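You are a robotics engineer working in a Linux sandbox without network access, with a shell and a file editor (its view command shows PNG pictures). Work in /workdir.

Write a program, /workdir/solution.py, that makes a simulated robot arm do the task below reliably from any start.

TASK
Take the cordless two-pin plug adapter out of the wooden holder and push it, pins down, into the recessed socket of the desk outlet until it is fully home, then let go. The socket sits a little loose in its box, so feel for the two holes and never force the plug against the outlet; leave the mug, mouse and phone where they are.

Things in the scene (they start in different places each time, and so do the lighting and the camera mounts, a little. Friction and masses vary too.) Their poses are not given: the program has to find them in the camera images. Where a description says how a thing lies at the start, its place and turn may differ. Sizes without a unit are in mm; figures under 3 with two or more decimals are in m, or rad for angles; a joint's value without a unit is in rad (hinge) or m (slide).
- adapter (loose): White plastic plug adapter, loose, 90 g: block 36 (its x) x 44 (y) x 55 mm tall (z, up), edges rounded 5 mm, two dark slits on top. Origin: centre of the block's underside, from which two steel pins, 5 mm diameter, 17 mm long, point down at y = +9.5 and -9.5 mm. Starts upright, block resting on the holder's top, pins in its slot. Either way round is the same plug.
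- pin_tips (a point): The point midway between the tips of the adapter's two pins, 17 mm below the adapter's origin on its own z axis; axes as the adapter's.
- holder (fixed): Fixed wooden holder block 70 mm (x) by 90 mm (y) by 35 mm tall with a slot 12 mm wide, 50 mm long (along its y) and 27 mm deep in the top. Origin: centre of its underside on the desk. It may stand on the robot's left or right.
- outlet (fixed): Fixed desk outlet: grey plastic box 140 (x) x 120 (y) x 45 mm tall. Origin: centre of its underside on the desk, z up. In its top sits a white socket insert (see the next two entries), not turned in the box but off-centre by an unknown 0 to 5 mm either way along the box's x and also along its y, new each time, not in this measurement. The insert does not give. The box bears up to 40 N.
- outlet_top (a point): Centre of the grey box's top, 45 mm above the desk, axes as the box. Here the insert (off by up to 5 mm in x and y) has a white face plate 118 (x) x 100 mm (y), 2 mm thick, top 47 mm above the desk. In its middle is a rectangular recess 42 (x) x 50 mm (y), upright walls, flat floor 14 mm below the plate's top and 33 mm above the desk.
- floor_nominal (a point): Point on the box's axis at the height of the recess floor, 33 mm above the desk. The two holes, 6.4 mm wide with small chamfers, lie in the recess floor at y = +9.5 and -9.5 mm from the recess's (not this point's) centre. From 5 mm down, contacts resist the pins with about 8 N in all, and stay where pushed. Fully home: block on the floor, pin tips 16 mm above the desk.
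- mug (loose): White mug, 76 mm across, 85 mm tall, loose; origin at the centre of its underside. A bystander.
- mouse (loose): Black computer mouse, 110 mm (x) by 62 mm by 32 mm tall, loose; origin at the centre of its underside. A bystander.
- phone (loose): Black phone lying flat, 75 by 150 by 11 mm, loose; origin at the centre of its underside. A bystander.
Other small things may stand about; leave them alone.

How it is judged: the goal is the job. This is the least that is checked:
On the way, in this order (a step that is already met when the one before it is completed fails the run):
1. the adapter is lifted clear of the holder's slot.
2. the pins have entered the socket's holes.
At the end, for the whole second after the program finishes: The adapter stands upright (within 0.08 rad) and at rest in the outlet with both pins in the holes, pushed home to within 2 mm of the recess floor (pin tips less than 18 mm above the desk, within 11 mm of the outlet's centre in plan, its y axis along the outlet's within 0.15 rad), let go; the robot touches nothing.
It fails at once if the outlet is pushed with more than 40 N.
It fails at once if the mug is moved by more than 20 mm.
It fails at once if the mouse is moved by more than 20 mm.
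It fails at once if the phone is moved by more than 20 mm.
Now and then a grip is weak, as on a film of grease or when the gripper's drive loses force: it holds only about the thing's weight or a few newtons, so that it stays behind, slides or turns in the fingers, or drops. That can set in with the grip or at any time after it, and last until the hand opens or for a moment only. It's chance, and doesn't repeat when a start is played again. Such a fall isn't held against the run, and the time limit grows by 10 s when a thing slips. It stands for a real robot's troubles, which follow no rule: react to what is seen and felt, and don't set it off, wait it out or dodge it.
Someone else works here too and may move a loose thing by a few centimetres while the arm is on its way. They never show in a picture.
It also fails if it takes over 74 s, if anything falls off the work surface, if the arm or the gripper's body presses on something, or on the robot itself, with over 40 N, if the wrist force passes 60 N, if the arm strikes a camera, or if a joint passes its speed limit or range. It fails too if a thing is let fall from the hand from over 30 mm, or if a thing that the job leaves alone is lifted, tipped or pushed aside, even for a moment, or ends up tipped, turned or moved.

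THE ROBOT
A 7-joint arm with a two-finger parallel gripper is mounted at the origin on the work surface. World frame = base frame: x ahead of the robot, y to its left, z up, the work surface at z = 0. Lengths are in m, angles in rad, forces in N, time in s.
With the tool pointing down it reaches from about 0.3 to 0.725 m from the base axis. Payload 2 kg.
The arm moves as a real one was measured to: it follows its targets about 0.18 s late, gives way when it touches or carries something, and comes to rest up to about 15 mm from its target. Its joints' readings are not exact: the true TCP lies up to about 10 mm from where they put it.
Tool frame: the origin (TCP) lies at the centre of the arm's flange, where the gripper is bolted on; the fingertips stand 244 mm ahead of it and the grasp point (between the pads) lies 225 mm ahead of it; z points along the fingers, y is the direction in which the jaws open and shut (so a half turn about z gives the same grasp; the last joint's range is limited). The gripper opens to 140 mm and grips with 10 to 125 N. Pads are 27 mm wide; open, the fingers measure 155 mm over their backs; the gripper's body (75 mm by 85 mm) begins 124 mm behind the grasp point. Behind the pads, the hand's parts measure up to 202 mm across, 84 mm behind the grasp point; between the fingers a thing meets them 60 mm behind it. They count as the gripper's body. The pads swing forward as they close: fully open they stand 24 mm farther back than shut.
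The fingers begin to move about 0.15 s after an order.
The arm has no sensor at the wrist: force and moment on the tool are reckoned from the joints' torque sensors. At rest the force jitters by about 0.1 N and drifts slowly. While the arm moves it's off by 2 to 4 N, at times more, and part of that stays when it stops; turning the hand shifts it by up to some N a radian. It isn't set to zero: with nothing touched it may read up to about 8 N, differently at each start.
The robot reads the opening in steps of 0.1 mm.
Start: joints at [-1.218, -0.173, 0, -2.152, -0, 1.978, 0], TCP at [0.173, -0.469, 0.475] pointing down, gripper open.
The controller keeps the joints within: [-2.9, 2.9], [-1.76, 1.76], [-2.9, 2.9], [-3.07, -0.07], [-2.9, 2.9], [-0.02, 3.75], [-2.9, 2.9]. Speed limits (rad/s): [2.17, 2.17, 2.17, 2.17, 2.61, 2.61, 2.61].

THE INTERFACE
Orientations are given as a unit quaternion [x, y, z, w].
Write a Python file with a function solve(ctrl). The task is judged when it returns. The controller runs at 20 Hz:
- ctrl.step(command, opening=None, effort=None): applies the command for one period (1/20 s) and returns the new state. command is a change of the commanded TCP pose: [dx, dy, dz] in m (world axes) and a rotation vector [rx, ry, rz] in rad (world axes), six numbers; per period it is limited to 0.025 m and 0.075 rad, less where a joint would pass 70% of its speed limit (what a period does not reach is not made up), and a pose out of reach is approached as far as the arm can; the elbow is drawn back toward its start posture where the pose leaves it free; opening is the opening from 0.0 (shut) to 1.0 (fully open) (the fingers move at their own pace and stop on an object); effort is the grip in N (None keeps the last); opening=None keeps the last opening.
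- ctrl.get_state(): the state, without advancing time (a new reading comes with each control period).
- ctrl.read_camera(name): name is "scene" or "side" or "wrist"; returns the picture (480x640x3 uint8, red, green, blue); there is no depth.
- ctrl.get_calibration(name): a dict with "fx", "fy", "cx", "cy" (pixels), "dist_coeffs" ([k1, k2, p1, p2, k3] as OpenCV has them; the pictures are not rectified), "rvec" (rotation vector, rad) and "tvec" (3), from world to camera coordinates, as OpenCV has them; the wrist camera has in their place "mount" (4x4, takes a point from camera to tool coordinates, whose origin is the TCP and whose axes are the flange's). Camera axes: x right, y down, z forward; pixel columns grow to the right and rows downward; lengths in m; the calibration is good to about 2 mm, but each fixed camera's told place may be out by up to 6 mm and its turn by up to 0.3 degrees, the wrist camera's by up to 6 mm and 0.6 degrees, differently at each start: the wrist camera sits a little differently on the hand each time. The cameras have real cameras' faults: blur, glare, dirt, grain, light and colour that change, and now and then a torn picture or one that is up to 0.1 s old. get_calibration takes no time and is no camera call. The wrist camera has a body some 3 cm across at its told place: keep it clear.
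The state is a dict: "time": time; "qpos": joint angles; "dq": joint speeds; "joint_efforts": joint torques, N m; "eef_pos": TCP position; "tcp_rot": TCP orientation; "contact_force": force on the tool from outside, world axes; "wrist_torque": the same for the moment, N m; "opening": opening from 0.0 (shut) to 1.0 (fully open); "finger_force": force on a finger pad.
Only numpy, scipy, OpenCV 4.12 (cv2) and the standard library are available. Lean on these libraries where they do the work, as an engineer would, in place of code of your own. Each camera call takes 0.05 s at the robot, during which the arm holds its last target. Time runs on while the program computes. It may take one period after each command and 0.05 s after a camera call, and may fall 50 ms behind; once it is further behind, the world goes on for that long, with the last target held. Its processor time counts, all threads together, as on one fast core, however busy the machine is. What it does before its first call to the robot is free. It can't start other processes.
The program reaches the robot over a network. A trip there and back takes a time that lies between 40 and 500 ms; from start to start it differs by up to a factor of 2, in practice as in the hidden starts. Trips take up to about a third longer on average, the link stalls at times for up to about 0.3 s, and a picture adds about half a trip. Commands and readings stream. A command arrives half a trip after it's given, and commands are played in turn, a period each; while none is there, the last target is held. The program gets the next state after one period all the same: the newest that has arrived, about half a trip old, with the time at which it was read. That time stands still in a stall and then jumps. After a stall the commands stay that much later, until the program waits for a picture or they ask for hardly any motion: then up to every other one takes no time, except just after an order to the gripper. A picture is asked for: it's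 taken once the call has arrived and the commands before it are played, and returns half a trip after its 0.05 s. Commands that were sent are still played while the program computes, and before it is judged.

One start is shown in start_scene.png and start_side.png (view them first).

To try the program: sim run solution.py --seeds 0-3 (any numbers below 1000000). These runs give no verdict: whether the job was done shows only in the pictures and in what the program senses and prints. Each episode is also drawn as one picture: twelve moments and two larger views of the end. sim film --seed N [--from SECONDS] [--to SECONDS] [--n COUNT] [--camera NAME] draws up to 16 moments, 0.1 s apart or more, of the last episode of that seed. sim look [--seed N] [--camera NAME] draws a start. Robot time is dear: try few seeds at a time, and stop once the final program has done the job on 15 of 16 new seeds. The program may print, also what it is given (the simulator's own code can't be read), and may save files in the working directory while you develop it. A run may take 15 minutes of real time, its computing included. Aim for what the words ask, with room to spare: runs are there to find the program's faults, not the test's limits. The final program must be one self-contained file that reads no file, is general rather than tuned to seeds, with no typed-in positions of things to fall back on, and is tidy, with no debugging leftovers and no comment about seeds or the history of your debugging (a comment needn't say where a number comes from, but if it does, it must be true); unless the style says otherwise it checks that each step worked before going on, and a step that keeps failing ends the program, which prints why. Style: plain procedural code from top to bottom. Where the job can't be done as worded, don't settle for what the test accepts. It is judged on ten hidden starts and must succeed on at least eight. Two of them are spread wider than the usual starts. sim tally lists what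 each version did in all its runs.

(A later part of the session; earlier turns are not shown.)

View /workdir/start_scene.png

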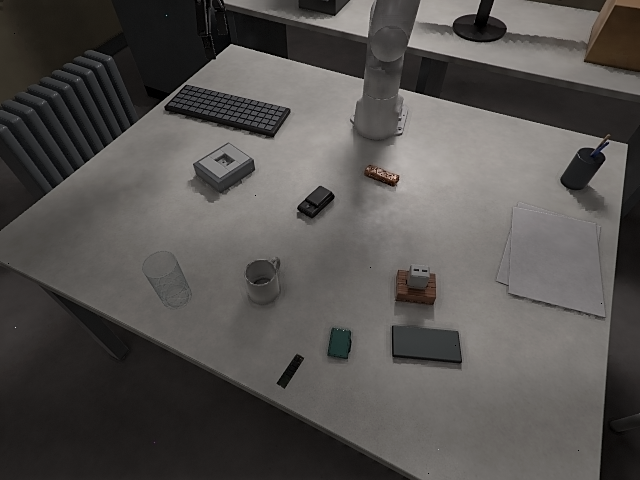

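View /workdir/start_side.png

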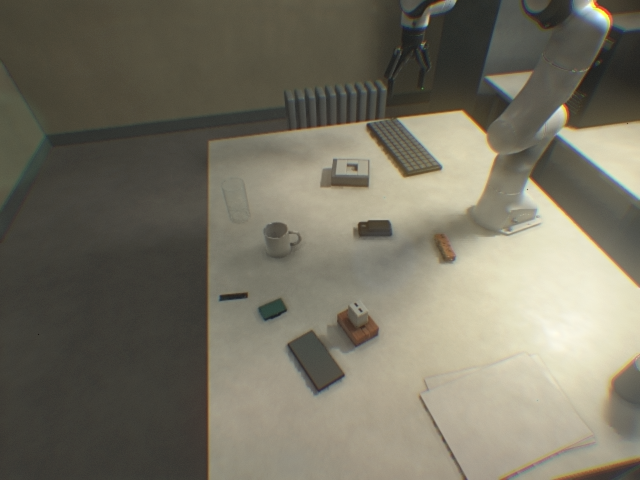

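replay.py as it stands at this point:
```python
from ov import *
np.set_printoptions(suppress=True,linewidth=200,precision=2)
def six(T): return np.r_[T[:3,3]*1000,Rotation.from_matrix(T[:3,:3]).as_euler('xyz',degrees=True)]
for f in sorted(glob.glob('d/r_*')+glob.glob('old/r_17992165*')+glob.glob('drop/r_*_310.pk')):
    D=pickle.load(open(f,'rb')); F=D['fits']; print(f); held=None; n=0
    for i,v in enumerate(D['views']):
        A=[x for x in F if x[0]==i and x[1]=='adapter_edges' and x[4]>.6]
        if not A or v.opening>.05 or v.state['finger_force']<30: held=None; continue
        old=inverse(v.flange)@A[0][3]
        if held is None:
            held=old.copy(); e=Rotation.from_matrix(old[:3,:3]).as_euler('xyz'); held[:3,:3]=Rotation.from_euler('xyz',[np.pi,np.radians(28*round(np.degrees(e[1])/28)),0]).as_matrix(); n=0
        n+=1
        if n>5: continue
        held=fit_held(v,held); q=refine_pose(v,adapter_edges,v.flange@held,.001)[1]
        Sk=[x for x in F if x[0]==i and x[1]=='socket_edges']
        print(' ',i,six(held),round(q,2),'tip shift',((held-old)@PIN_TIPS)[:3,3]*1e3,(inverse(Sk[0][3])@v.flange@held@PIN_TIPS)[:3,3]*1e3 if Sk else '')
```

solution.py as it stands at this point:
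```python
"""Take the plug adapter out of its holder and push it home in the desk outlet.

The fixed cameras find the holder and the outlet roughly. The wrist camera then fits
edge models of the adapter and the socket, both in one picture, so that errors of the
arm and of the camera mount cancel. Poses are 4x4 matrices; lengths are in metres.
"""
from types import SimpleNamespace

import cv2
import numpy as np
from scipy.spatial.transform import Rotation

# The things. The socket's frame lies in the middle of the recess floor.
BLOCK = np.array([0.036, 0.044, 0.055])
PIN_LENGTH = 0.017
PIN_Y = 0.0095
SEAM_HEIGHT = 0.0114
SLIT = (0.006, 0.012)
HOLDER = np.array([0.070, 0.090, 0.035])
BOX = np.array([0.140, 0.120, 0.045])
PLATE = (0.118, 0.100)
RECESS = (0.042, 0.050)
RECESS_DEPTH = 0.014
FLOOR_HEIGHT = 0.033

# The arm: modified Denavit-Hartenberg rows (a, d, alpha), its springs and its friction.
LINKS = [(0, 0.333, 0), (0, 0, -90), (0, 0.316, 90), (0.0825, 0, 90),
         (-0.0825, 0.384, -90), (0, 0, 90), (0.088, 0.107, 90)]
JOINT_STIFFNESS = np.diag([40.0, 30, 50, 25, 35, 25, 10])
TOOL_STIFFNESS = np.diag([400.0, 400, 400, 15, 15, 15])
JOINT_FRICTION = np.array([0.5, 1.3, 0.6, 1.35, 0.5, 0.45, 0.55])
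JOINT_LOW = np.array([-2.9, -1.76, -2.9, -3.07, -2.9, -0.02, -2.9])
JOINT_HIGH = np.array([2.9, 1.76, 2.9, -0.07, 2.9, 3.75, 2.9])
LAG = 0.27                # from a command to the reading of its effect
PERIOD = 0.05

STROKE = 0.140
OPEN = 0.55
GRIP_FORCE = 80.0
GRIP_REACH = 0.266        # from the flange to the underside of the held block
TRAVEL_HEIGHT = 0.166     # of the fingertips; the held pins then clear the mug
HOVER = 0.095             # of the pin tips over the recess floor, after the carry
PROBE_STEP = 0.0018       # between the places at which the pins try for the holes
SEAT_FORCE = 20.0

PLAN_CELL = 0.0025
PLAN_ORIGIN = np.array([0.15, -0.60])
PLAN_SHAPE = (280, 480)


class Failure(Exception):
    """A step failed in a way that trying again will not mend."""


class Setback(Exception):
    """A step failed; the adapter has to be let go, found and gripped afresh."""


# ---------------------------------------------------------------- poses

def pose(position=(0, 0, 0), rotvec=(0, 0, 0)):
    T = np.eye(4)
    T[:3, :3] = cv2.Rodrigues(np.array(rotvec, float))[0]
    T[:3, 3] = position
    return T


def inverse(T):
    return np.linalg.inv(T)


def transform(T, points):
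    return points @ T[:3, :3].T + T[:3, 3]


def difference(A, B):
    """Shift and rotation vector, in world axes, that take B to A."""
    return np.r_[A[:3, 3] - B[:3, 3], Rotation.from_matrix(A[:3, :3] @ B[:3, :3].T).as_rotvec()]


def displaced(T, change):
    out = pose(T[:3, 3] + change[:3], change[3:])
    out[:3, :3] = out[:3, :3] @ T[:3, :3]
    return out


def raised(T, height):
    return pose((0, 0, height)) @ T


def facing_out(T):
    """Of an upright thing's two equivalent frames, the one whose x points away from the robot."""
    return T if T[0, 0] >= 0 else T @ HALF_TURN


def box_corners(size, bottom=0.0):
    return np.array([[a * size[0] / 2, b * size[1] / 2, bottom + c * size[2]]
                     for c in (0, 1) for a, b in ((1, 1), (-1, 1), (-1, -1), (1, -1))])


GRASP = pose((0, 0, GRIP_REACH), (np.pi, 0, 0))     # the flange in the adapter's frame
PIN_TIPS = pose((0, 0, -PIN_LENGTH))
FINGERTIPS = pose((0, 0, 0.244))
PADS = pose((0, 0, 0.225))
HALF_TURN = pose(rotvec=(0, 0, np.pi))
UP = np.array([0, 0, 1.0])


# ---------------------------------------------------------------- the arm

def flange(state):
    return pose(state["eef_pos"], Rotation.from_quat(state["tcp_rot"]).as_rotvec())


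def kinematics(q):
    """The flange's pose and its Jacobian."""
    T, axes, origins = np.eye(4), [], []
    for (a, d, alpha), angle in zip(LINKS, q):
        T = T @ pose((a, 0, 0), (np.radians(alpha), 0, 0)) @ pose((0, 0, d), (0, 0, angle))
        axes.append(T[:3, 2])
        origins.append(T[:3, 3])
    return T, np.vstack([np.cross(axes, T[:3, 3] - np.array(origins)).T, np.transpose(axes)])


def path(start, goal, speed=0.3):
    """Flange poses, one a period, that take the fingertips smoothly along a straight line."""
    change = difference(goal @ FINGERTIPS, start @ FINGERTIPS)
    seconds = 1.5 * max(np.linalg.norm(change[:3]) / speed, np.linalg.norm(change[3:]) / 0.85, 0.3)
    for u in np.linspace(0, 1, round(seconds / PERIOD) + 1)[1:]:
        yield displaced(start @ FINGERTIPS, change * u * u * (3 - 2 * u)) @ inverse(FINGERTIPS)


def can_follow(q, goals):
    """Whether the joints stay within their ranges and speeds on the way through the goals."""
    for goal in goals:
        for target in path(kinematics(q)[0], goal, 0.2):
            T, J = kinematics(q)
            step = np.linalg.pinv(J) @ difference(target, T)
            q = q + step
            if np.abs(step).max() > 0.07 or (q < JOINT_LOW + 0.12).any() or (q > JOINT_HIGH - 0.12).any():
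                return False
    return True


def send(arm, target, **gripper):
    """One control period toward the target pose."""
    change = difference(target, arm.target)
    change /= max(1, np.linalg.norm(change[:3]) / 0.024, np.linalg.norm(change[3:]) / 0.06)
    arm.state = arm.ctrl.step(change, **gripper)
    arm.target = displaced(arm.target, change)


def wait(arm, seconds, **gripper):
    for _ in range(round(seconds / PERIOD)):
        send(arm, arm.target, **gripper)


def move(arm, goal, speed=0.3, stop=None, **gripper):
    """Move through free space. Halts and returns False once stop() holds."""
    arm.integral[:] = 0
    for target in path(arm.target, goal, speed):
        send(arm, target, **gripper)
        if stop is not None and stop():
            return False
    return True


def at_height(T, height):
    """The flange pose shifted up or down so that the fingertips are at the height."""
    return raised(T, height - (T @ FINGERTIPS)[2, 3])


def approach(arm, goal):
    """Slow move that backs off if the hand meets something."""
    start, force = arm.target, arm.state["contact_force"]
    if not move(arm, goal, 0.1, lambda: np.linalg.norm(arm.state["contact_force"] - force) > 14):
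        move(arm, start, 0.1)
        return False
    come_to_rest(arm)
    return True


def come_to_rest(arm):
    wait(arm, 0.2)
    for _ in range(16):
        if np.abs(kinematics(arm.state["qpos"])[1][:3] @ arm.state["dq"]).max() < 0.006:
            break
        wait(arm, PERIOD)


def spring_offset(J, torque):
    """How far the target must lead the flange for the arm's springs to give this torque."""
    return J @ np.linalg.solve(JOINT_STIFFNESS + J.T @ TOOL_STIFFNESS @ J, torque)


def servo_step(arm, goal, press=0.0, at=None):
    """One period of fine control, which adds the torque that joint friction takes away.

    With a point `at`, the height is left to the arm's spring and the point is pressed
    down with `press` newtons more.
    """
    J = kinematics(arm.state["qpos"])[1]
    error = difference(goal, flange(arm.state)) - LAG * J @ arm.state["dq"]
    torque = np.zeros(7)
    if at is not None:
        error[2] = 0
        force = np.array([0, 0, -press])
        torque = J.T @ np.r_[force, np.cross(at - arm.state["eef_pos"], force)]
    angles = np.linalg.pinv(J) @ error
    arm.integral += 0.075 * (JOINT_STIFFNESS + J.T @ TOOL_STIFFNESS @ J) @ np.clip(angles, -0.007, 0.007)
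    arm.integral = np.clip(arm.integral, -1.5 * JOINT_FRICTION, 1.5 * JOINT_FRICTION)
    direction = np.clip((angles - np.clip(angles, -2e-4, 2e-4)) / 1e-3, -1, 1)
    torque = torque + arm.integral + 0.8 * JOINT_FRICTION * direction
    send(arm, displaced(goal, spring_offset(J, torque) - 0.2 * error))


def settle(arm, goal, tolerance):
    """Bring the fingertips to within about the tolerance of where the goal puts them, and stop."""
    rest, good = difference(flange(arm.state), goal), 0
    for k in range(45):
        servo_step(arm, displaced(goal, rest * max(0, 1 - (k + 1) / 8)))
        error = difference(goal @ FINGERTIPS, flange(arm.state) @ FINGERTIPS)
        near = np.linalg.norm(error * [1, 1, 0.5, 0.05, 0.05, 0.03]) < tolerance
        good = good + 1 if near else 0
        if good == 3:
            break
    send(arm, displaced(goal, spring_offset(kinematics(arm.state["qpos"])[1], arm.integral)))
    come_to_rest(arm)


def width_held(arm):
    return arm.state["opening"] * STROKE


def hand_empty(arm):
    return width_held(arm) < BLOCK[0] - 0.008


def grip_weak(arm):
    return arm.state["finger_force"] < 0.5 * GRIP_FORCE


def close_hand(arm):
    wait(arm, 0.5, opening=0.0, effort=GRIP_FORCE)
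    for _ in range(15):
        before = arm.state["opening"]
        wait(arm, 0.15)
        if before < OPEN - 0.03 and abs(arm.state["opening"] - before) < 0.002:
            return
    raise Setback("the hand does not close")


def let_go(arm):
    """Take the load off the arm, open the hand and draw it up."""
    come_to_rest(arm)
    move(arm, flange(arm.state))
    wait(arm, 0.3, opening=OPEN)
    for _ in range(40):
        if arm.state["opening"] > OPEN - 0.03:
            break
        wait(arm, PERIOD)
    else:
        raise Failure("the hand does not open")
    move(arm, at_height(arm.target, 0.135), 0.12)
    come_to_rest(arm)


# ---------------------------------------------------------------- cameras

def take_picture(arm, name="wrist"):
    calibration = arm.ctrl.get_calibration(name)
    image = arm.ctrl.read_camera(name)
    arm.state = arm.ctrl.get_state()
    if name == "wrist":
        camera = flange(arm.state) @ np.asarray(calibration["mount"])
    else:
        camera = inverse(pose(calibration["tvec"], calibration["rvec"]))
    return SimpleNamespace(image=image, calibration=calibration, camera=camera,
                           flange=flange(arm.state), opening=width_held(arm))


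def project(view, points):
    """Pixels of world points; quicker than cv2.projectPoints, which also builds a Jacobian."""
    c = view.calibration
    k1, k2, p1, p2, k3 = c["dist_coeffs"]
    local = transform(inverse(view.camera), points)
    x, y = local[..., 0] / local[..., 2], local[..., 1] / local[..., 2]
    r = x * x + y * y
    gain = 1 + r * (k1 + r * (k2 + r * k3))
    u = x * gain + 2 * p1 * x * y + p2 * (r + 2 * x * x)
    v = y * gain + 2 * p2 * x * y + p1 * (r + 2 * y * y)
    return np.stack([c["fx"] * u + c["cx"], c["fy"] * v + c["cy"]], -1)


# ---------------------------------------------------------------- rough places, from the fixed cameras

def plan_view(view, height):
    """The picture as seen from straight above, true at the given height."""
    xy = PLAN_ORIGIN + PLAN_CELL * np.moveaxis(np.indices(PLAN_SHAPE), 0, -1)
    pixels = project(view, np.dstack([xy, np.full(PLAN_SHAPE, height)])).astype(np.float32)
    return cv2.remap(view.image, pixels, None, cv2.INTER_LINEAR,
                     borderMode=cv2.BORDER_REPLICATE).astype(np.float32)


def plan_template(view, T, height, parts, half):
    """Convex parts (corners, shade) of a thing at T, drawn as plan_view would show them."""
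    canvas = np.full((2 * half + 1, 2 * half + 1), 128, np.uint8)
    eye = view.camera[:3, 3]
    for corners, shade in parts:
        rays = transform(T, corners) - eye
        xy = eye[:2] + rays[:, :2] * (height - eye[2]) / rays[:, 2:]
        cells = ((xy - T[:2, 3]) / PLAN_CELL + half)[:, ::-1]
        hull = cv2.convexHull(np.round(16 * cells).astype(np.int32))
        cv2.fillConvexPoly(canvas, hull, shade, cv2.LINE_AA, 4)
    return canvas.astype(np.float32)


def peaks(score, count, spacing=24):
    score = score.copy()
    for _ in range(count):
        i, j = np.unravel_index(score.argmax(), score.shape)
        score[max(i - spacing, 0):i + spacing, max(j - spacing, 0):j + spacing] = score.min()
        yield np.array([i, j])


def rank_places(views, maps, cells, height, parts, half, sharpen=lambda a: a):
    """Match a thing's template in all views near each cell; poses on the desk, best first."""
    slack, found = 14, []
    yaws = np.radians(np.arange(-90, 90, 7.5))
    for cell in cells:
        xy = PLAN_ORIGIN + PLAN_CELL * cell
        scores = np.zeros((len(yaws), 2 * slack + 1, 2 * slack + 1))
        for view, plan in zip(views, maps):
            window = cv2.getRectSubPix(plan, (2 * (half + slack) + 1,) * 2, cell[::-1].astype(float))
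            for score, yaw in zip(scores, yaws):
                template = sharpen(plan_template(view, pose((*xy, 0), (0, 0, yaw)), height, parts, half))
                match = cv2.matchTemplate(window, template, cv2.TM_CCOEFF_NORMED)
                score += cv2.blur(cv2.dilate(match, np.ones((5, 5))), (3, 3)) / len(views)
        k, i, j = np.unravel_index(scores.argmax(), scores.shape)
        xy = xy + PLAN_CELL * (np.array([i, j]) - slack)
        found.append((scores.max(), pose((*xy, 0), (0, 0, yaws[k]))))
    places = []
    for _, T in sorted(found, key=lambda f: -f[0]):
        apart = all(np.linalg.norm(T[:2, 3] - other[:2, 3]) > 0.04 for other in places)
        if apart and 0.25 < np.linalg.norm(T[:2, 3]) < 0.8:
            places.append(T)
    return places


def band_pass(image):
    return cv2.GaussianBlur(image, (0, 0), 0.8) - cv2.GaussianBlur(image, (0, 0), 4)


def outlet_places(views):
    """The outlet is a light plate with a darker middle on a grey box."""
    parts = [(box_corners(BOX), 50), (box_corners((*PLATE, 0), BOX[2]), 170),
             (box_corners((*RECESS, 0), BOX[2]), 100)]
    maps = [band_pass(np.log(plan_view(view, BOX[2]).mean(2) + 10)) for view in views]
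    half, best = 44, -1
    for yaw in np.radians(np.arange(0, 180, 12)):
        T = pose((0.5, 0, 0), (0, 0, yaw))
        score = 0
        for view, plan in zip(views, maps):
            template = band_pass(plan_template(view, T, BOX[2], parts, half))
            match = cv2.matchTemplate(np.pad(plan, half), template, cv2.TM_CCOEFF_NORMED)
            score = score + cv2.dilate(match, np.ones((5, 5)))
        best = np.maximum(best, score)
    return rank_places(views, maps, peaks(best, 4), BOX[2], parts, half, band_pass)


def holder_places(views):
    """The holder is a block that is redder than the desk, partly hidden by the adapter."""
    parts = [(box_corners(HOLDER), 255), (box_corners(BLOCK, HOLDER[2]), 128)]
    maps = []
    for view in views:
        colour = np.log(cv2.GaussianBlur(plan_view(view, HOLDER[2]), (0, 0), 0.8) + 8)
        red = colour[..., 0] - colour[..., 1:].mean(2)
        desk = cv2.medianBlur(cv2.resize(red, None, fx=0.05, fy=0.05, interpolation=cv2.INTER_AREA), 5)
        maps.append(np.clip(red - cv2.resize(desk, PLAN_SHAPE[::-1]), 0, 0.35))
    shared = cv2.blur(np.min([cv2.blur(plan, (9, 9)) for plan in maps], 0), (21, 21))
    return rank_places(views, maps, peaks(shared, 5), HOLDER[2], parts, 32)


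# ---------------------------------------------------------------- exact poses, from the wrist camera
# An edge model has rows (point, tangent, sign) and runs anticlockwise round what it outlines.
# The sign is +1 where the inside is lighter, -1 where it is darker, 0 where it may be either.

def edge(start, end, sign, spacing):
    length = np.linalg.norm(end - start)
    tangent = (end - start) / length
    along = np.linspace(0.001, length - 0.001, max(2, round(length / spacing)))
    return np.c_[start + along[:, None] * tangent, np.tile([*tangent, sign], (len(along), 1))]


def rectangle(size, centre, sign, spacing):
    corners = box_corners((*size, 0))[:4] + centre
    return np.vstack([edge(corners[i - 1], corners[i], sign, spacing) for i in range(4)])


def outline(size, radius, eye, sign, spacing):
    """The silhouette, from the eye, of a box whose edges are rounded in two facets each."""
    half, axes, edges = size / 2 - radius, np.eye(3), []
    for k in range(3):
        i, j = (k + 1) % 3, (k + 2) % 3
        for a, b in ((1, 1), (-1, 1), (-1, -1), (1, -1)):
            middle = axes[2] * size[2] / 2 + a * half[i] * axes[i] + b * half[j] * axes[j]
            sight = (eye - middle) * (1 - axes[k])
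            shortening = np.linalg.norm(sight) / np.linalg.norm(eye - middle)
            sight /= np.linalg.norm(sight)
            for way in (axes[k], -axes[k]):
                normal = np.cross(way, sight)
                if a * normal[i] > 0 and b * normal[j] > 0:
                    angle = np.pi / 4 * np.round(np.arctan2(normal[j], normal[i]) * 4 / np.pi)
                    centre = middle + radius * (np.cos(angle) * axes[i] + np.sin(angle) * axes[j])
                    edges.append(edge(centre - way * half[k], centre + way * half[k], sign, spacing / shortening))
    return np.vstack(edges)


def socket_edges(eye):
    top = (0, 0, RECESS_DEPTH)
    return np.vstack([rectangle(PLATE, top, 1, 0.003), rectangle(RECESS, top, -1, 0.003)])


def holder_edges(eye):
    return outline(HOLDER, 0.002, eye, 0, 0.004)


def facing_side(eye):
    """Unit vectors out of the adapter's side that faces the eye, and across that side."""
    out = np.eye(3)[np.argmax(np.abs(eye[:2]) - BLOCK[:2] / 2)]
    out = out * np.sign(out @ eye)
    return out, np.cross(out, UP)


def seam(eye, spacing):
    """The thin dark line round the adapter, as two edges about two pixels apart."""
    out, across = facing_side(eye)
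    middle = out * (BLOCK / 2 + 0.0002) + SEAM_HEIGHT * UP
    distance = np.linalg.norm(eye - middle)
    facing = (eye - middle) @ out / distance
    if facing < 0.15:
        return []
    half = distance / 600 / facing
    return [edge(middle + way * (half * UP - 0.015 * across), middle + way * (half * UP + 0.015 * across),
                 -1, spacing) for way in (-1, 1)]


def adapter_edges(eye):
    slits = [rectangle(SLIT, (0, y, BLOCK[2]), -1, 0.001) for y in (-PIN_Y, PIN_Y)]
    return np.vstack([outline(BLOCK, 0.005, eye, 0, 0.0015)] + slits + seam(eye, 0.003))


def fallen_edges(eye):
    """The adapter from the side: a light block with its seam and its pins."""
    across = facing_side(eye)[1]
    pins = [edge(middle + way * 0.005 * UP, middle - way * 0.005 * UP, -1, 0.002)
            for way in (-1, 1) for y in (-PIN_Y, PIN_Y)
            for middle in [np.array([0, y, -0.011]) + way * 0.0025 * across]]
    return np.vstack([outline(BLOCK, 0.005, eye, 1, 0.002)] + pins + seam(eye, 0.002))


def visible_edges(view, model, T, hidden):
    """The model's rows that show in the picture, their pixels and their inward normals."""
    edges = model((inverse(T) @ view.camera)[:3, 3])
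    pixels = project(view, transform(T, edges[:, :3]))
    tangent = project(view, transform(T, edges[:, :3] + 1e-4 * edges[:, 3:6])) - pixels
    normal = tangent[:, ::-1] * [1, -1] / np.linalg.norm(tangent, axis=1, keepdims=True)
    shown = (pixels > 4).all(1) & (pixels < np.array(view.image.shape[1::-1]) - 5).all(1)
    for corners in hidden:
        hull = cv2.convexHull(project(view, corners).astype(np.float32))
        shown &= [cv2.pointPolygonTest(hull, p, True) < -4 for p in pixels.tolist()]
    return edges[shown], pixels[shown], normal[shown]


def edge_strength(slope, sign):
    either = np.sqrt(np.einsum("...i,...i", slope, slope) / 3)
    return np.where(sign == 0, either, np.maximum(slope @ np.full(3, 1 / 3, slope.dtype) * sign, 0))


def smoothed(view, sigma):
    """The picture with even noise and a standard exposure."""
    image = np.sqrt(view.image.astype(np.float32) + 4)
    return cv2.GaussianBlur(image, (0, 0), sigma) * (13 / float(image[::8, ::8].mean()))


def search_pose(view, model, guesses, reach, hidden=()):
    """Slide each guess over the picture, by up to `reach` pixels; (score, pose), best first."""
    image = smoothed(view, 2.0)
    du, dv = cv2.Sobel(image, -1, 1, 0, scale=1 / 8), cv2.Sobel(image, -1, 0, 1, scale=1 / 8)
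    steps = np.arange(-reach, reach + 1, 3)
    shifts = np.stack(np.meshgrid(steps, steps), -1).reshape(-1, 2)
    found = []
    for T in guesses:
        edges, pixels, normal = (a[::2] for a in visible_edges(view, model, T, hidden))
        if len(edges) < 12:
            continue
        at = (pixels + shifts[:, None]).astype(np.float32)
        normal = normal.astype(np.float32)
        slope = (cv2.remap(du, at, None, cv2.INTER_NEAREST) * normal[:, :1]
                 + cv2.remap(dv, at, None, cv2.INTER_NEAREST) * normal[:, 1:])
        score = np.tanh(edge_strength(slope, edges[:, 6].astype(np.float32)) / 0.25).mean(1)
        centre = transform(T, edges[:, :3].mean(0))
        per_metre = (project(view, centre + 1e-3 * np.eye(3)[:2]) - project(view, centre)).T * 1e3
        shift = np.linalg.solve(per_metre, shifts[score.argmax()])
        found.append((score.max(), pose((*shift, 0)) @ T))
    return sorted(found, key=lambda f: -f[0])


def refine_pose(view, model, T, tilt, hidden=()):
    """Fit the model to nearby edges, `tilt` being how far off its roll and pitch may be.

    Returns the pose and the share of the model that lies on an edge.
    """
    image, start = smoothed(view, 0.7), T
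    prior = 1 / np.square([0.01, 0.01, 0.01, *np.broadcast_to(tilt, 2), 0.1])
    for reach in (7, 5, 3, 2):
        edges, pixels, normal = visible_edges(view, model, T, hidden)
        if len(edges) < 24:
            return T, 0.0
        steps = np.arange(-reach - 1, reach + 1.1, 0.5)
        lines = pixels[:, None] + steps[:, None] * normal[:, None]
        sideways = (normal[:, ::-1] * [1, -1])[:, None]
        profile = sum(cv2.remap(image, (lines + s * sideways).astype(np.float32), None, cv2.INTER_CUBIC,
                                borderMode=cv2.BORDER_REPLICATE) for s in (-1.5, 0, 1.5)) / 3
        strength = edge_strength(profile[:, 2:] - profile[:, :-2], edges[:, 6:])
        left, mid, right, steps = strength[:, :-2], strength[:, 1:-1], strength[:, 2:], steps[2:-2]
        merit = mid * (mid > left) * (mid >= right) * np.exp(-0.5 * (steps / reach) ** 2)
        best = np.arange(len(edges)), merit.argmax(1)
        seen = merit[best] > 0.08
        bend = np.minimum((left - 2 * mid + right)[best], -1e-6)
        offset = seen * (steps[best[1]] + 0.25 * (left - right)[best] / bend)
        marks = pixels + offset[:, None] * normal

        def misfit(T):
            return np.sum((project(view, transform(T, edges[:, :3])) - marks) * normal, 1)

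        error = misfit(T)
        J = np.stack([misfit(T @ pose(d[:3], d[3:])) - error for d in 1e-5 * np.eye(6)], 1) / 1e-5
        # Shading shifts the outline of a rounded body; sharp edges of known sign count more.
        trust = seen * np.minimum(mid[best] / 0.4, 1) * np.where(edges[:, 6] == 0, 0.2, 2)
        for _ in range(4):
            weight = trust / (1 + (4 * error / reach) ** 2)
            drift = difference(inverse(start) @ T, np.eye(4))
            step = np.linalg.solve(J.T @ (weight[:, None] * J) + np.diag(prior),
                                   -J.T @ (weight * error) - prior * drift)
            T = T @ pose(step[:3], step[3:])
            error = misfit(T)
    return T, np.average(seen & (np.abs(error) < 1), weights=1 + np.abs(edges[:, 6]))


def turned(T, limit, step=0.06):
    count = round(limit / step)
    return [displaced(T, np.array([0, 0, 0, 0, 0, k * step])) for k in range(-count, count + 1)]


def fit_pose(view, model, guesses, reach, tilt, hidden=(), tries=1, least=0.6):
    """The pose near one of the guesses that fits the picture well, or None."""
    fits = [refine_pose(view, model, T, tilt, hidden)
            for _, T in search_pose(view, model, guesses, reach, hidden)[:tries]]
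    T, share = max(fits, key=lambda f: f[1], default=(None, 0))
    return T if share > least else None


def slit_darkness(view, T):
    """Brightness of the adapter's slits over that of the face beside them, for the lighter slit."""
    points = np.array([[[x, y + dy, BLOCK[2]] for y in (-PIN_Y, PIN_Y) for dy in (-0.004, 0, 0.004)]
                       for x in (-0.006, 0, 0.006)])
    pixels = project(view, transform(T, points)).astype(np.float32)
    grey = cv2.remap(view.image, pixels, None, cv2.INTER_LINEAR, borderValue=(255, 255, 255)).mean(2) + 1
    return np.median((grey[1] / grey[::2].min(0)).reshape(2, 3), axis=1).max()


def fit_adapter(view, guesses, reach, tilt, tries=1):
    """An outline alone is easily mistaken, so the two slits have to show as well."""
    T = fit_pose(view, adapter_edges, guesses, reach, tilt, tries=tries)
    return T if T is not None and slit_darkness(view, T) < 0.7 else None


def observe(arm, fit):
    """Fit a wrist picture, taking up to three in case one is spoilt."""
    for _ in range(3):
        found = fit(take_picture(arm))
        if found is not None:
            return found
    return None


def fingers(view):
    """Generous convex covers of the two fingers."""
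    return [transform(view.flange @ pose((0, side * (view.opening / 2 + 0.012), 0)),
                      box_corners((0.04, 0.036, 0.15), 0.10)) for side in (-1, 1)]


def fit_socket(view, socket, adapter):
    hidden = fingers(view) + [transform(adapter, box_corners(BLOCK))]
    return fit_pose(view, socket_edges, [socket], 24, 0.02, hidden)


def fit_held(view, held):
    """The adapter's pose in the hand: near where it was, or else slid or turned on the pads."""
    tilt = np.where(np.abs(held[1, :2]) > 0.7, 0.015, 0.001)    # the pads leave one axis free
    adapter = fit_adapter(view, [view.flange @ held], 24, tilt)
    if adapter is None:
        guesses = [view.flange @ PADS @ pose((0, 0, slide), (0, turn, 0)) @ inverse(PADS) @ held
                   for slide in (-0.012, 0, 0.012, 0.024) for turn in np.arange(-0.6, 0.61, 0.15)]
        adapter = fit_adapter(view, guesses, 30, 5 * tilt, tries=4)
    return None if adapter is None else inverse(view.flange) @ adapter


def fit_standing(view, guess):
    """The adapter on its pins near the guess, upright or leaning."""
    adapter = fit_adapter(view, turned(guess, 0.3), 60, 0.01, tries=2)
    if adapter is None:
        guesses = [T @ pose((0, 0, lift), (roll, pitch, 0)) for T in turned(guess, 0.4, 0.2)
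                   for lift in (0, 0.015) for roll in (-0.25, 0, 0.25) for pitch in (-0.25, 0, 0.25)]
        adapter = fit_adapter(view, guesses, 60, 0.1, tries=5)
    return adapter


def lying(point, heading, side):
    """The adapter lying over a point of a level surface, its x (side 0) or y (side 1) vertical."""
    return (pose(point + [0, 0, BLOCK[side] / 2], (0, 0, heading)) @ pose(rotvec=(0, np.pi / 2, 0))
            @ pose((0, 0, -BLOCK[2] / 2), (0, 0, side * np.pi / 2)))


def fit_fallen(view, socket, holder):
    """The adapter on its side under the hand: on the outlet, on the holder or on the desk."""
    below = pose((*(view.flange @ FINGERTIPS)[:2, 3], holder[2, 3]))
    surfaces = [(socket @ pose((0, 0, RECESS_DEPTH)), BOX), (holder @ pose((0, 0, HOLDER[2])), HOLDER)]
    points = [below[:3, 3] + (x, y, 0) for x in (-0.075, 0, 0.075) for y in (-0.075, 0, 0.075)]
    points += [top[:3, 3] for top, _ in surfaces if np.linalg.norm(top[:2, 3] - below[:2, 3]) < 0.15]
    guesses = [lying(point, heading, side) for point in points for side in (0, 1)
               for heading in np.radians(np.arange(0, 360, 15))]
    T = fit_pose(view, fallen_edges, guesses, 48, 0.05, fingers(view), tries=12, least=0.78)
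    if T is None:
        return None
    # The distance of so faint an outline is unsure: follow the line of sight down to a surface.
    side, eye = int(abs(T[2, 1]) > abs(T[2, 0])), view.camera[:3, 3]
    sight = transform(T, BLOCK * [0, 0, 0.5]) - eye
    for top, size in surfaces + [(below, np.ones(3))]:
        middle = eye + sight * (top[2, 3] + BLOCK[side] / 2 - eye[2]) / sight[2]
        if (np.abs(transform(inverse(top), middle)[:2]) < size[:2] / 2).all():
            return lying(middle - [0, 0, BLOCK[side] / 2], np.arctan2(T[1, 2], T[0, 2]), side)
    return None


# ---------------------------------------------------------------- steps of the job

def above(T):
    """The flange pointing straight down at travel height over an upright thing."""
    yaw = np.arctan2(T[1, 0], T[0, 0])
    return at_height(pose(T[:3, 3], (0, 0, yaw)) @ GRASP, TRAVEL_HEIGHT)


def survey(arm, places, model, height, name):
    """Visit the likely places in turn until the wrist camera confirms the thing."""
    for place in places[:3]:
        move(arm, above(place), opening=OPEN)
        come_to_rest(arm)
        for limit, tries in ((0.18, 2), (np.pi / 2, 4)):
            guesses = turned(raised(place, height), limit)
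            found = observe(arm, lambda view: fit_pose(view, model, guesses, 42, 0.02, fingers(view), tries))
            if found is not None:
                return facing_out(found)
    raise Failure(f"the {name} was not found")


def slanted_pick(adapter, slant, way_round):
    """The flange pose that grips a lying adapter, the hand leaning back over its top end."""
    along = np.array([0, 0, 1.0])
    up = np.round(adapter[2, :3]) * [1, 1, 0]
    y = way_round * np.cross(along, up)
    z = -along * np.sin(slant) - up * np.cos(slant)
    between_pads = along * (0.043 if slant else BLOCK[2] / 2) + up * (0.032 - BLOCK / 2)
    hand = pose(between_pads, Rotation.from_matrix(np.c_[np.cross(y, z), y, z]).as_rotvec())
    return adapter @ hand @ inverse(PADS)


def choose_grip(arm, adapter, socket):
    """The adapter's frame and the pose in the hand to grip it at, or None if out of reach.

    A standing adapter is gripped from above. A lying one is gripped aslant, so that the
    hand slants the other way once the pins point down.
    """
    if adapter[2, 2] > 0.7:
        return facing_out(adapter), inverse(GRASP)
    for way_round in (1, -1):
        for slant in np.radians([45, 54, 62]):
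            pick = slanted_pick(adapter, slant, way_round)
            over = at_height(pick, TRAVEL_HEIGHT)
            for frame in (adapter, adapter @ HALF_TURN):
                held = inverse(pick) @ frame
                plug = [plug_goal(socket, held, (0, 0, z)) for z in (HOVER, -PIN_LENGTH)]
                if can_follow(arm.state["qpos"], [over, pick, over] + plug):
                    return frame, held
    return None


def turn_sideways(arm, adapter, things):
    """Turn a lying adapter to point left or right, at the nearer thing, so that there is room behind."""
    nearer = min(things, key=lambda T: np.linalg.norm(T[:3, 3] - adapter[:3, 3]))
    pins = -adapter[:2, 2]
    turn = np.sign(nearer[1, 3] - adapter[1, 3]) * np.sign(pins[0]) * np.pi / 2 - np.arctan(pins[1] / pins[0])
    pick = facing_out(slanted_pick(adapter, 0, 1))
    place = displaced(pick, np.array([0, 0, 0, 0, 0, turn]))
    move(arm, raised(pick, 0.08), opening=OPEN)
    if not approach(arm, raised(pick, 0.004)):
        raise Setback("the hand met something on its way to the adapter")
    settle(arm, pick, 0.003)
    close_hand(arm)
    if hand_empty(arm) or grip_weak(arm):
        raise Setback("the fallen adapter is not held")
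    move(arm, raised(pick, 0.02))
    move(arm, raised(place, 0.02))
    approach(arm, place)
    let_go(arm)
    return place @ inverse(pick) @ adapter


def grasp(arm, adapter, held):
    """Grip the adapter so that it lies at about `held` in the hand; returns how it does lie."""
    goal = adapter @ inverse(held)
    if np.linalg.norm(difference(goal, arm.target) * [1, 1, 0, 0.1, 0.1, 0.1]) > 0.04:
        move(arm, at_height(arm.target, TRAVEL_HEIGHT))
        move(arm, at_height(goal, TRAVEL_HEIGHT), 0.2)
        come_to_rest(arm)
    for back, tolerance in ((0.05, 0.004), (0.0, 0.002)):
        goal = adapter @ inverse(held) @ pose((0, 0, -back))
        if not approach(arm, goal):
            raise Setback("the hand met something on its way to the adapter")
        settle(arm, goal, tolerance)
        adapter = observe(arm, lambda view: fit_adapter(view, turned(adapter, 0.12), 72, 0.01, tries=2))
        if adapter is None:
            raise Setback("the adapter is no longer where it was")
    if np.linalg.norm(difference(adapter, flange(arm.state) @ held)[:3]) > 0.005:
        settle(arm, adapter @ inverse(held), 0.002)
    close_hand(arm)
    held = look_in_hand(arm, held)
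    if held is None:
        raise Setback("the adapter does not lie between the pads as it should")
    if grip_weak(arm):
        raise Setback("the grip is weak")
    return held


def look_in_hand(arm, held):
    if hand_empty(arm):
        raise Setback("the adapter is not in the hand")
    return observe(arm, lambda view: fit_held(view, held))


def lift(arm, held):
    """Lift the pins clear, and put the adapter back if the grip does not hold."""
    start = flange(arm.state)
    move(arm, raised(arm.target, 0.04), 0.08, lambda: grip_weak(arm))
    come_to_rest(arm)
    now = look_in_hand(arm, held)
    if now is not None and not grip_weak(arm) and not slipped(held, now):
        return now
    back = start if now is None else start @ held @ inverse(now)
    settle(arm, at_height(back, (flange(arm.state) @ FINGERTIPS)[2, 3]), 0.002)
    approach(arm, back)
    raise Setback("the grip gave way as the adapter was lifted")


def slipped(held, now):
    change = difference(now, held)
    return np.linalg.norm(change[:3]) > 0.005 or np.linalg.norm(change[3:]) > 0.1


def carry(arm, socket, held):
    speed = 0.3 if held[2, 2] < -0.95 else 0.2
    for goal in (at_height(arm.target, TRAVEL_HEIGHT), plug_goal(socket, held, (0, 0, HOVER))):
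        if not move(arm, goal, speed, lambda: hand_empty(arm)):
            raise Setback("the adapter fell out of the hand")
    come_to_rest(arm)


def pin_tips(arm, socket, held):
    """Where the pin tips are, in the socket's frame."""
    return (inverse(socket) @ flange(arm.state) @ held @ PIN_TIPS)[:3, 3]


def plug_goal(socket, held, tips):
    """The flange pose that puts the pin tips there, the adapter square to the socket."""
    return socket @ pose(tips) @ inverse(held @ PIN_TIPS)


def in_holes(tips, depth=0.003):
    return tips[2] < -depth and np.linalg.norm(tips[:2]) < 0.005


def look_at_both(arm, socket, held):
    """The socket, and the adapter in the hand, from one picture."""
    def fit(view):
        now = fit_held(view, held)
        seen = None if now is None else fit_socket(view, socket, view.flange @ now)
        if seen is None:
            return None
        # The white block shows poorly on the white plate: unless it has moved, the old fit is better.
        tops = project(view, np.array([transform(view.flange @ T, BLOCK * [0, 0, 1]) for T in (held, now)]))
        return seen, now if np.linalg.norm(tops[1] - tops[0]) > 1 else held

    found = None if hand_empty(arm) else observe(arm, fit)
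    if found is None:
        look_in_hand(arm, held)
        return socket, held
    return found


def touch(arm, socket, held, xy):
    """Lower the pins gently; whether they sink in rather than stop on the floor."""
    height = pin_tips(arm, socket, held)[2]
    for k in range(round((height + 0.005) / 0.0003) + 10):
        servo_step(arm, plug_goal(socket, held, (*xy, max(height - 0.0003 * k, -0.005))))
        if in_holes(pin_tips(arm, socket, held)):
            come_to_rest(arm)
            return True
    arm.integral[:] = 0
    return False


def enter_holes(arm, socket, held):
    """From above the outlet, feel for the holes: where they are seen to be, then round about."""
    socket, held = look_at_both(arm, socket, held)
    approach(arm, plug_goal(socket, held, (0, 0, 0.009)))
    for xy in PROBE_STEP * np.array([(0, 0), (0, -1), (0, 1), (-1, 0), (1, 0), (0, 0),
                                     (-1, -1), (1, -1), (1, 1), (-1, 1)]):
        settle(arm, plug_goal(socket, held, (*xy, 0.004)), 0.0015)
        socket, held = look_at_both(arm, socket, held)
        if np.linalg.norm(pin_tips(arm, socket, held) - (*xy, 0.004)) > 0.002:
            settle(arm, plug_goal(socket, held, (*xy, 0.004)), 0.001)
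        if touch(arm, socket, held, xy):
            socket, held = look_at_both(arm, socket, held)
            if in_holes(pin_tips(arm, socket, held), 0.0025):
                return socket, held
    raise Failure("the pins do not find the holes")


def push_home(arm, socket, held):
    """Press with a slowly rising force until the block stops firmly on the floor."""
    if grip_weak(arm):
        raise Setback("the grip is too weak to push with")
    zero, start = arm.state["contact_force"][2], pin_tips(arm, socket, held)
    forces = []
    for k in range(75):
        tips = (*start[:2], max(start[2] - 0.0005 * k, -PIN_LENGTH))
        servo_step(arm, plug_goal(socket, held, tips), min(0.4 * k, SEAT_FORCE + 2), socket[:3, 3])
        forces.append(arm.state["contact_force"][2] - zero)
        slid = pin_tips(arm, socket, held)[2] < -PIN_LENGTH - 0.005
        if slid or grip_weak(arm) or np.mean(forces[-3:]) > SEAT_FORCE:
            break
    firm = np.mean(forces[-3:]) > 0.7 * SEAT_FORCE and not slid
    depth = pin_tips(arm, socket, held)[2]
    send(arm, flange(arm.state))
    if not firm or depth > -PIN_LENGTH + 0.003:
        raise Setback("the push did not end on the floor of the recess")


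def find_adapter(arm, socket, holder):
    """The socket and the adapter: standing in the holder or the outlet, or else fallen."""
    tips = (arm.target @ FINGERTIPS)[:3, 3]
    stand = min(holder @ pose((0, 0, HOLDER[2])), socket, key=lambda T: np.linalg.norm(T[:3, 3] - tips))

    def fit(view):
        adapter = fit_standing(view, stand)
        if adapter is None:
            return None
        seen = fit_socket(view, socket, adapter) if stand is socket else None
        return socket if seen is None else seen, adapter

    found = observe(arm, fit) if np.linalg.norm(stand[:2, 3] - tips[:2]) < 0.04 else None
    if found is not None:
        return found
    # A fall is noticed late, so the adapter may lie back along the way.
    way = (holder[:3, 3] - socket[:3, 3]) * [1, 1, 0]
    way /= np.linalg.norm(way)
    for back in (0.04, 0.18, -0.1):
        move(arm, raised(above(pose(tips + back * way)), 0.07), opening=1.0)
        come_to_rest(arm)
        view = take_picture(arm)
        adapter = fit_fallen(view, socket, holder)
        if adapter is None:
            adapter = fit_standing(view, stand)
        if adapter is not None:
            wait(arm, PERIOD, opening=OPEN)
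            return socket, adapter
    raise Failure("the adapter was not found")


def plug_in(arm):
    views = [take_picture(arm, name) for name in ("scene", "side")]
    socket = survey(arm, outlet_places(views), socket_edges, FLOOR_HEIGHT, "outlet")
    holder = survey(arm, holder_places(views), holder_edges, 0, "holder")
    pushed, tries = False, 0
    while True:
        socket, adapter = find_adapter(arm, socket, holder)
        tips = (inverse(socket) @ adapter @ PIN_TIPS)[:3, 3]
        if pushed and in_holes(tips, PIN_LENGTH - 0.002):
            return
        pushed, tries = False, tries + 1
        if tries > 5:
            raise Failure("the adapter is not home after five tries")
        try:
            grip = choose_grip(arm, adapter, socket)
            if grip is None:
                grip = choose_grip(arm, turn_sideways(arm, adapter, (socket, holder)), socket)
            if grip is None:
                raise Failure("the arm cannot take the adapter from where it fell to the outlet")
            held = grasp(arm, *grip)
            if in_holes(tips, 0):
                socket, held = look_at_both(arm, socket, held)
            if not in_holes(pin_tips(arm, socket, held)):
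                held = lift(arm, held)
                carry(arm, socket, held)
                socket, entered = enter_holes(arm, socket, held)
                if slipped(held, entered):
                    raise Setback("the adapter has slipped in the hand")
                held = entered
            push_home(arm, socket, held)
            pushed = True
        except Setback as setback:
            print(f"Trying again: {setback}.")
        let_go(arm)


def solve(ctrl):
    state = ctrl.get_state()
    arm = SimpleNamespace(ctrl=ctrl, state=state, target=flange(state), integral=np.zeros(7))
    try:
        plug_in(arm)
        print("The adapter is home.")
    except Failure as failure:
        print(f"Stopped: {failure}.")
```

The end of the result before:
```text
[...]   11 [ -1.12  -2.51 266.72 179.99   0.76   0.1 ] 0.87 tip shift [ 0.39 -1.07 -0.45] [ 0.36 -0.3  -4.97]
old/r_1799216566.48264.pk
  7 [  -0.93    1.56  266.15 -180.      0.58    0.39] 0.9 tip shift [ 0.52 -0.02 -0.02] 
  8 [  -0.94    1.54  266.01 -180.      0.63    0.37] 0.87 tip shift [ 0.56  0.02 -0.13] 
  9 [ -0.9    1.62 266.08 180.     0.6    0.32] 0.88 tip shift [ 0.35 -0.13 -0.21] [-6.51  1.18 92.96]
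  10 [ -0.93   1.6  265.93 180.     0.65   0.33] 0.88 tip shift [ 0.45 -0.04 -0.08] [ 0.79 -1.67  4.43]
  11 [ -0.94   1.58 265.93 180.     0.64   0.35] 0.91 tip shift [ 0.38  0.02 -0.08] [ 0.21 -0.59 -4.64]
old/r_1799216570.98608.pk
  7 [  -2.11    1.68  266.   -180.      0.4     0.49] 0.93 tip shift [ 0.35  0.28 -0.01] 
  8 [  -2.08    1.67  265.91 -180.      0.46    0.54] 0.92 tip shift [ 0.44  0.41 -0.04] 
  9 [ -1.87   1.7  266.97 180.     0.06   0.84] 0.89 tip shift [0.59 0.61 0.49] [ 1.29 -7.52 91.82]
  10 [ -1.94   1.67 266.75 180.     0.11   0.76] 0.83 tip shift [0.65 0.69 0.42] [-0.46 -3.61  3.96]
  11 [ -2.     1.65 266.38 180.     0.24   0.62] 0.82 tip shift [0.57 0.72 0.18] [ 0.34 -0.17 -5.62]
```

```bash
cd /workdir; python3 - <<'E'
s=open('solution.py').read()
def rep(a,b):
    global s
    assert s.count(a)==1,a
    s=s.replace(a,b)
rep(''' + slits + seam(eye, 0.003))
''',''' + slits)


def adapter_fine_edges(eye):
    return np.vstack([adapter_edges(eye)] + seam(eye, 0.003))
''')
rep("def refine_pose(view, model, T, tilt, hidden=()):","def refine_pose(view, model, T, tilt, hidden=(), reaches=(7, 5, 3, 2)):")
rep("    for reach in (7, 5, 3, 2):","    for reach in reaches:")
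rep('''    return T if T is not None and slit_darkness(view, T) < 0.7 else None
''','''    if T is None or slit_darkness(view, T) > 0.7:
        return None
    # The seam lies close to the block's lower edge, so it is only sought close by.
    return refine_pose(view, adapter_fine_edges, T, tilt, (), (2, 1.5))[0]
''')
open('solution.py','w').write(s)
E
python3 replay.py | grep -v '^  1[56]'
```

```text
d/r_1799217388_1893.pk
  7 [   0.02    3.99  266.41 -179.99    1.3     0.12] 0.81 tip shift [ 0.35 -0.01 -0.14] 
  8 [   0.09    3.99  266.52 -179.99    1.34    0.09] 0.84 tip shift [ 0.33 -0.   -0.05] 
  13 [ -6.07   3.9  273.86 179.35 -27.84   1.4 ] 0.8 tip shift [0.23 0.01 0.21] 
  14 [ -6.04   3.87 273.6  179.41 -27.63   1.29] 0.77 tip shift [ 0.11 -0.02 -0.05] 
  17 [ -6.6    3.94 272.58 179.57 -27.49   0.97] 0.64 tip shift [-0.02 -0.07 -0.39] [-0.71 -3.3   4.15]
d/r_1799217388_3073.pk
  7 [  -0.32    0.34  264.75 -180.      1.02    0.07] 0.84 tip shift [ 0.65 -0.01 -0.07] 
  8 [ -0.32   0.33 264.75 180.     1.02   0.06] 0.76 tip shift [0.71 0.   0.03] 
  12 [  8.04   0.33 269.76 179.95  28.23  -0.12] 0.88 tip shift [ 0.02 -0.   -0.05] 
  13 [  9.69   0.4  270.01 179.92  29.85  -0.17] 0.88 tip shift [ 0.3  -0.   -0.17] 
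  14 [  8.34   0.32 271.   179.99  27.97  -0.03] 0.83 tip shift [-0.4  -0.02 -0.02] [-0.54  7.18 92.34]
d/r_1799217388_3152.pk
  7 [  0.05   0.59 267.34 179.99   1.61  -0.35] 0.86 tip shift [ 0.75 -0.01 -0.15] 
  8 [  0.1    0.6  267.39 179.99   1.63  -0.33] 0.84 tip shift [ 0.72  0.   -0.09] 
  12 [ -6.43   0.62 273.06 179.8  -27.48   0.43] 0.82 tip shift [0.37 0.01 0.25] 
  13 [ -6.38   0.6  272.86 179.82 -27.26   0.39] 0.74 tip shift [ 0.14 -0.02 -0.1 ] 
  14 [ -6.78   0.68 272.36 179.74 -27.2    0.58] 0.69 tip shift [0.4  0.   0.25] [  3.51 -12.8   86.97]
d/r_1799217388_702.pk
  7 [  1.5   -0.25 266.91 180.     1.23  -0.22] 0.73 tip shift [ 0.88  0.   -0.  ] 
  8 [  1.51  -0.24 266.9  179.99   1.24  -0.2 ] 0.85 tip shift [ 0.72  0.   -0.06] 
  12 [  -7.14   -0.02  271.69 -179.74  -26.32   -0.56] 0.84 tip shift [0.82 0.01 0.59] 
  13 [  -7.12   -0.03  271.5  -179.78  -26.19   -0.49] 0.86 tip shift [ 0.16 -0.01 -0.09] 
  14 [  -7.49   -0.21  270.82 -179.86  -25.92   -0.31] 0.78 tip shift [-0.   -0.03 -0.3 ] [ 3.03 -2.67 87.2 ]
drop/r_1799216732_310.pk
  7 [ -2.15   6.43 265.95 179.99   0.83   0.06] 0.76 tip shift [ 0.74 -0.01 -0.1 ] 
  8 [ -2.12   6.44 266.03 179.99   0.83   0.06] 0.74 tip shift [ 0.77 -0.   -0.05] 
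  9 [ -0.88   6.39 266.19 179.98   2.07   0.03] 0.77 tip shift [-1.08 -0.18 -0.36] [-3.25 -2.45 92.52]
  10 [ -2.1    6.38 266.13 179.97   0.84   0.03] 0.7 tip shift [ 0.82  0.   -0.12] [-1.36 -5.39  3.62]
  11 [ -2.1    6.38 266.13 179.97   0.83   0.03] 0.72 tip shift [ 0.82  0.01 -0.09] [-0.5  -2.13  3.1 ]
old/r_1799216519.52251.pk
  7 [ -0.35   6.45 265.7  180.     0.57   0.05] 0.78 tip shift [ 0.4  -0.86 -0.39] 
  8 [ -0.34   6.44 265.65 179.99   0.6    0.05] 0.8 tip shift [ 0.39 -1.15 -0.44] 
  9 [ -0.18   6.41 265.91 179.99   0.67   0.07] 0.75 tip shift [-1.47 -1.51 -0.89] [-3.2   0.67 93.  ]
  10 [ -0.18   6.45 266.2  179.98   0.54   0.06] 0.8 tip shift [-0.26 -1.14 -0.28] [-1.47 -1.84  5.01]
  11 [ -0.92   6.41 265.91 179.98  -0.1    0.08] 0.86 tip shift [-0.54 -1.13 -0.55] [-0.58 -0.31 -7.22]
old/r_1799216519.52325.pk
  7 [ -2.02  -0.55 266.53 180.     0.68   0.43] 0.87 tip shift [ 0.41 -0.36 -0.29] 
  8 [ -1.98  -0.53 266.59 180.     0.69   0.47] 0.87 tip shift [ 0.46 -0.37 -0.26] 
  9 [ -1.9   -0.43 266.72 180.     0.7    0.55] 0.79 tip shift [-0.97 -0.79 -0.54] [ 1.54  3.75 92.88]
  10 [ -1.88  -0.41 266.97 179.99   0.63   0.47] 0.86 tip shift [ 0.32 -0.31 -0.04] [ 0.57 -3.75  5.22]
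  11 [ -1.92  -0.42 266.84 179.99   0.65   0.47] 0.89 tip shift [ 0.37 -0.24 -0.19] [-0.11 -0.01 -5.15]
old/r_1799216519.52687.pk
  7 [ -1.19  -2.62 266.25 180.     0.95   0.03] 0.88 tip shift [ 0.28 -0.5  -0.49] 
  8 [ -1.18  -2.61 266.31 180.     0.94   0.03] 0.89 tip shift [ 0.29 -0.48 -0.42] 
  9 [ -1.05  -2.51 266.93 179.99   0.73   0.11] 0.87 tip shift [ 0.34 -0.44 -0.16] [-3.43  1.09 92.01]
  10 [ -1.08  -2.49 266.89 179.99   0.73   0.1 ] 0.88 tip shift [ 0.39 -0.84 -0.34] [ 2.09 -0.24  4.  ]
  11 [ -1.12  -2.5  266.76 179.99   0.74   0.11] 0.85 tip shift [ 0.38 -1.06 -0.4 ] [ 0.36 -0.31 -5.01]
old/r_1799216566.48264.pk
  7 [ -0.95   1.55 266.04 180.     0.61   0.39] 0.86 tip shift [ 0.51 -0.03 -0.13] 
  8 [ -0.95   1.54 265.98 180.     0.63   0.37] 0.88 tip shift [ 0.55  0.02 -0.16] 
  9 [ -0.91   1.61 265.98 180.     0.64   0.33] 0.82 tip shift [ 0.35 -0.14 -0.31] [-6.51  1.19 93.06]
  10 [  1.12   1.63 266.1  180.     2.69   0.36] 0.81 tip shift [ 3.11 -0.01  0.07] [ 3.45 -1.7   4.25]
  11 [   1.12    1.6   266.   -180.      2.74    0.37] 0.8 tip shift [ 3.07  0.05 -0.03] [ 2.89 -0.61 -4.71]
old/r_1799216570.98608.pk
  7 [ -2.12   1.67 265.9  180.     0.42   0.5 ] 0.93 tip shift [ 0.34  0.27 -0.11] 
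  8 [ -2.09   1.67 265.89 180.     0.45   0.54] 0.9 tip shift [ 0.43  0.4  -0.06] 
  9 [ -1.89   1.69 266.81 180.     0.11   0.77] 0.89 tip shift [0.58 0.6  0.33] [ 1.28 -7.51 91.98]
  10 [ -1.98   1.66 266.55 179.99   0.16   0.7 ] 0.82 tip shift [0.62 0.68 0.22] [-0.49 -3.59  4.15]
  11 [ -2.02   1.65 266.35 179.99   0.22   0.67] 0.8 tip shift [0.55 0.72 0.15] [ 0.32 -0.18 -5.59]
```

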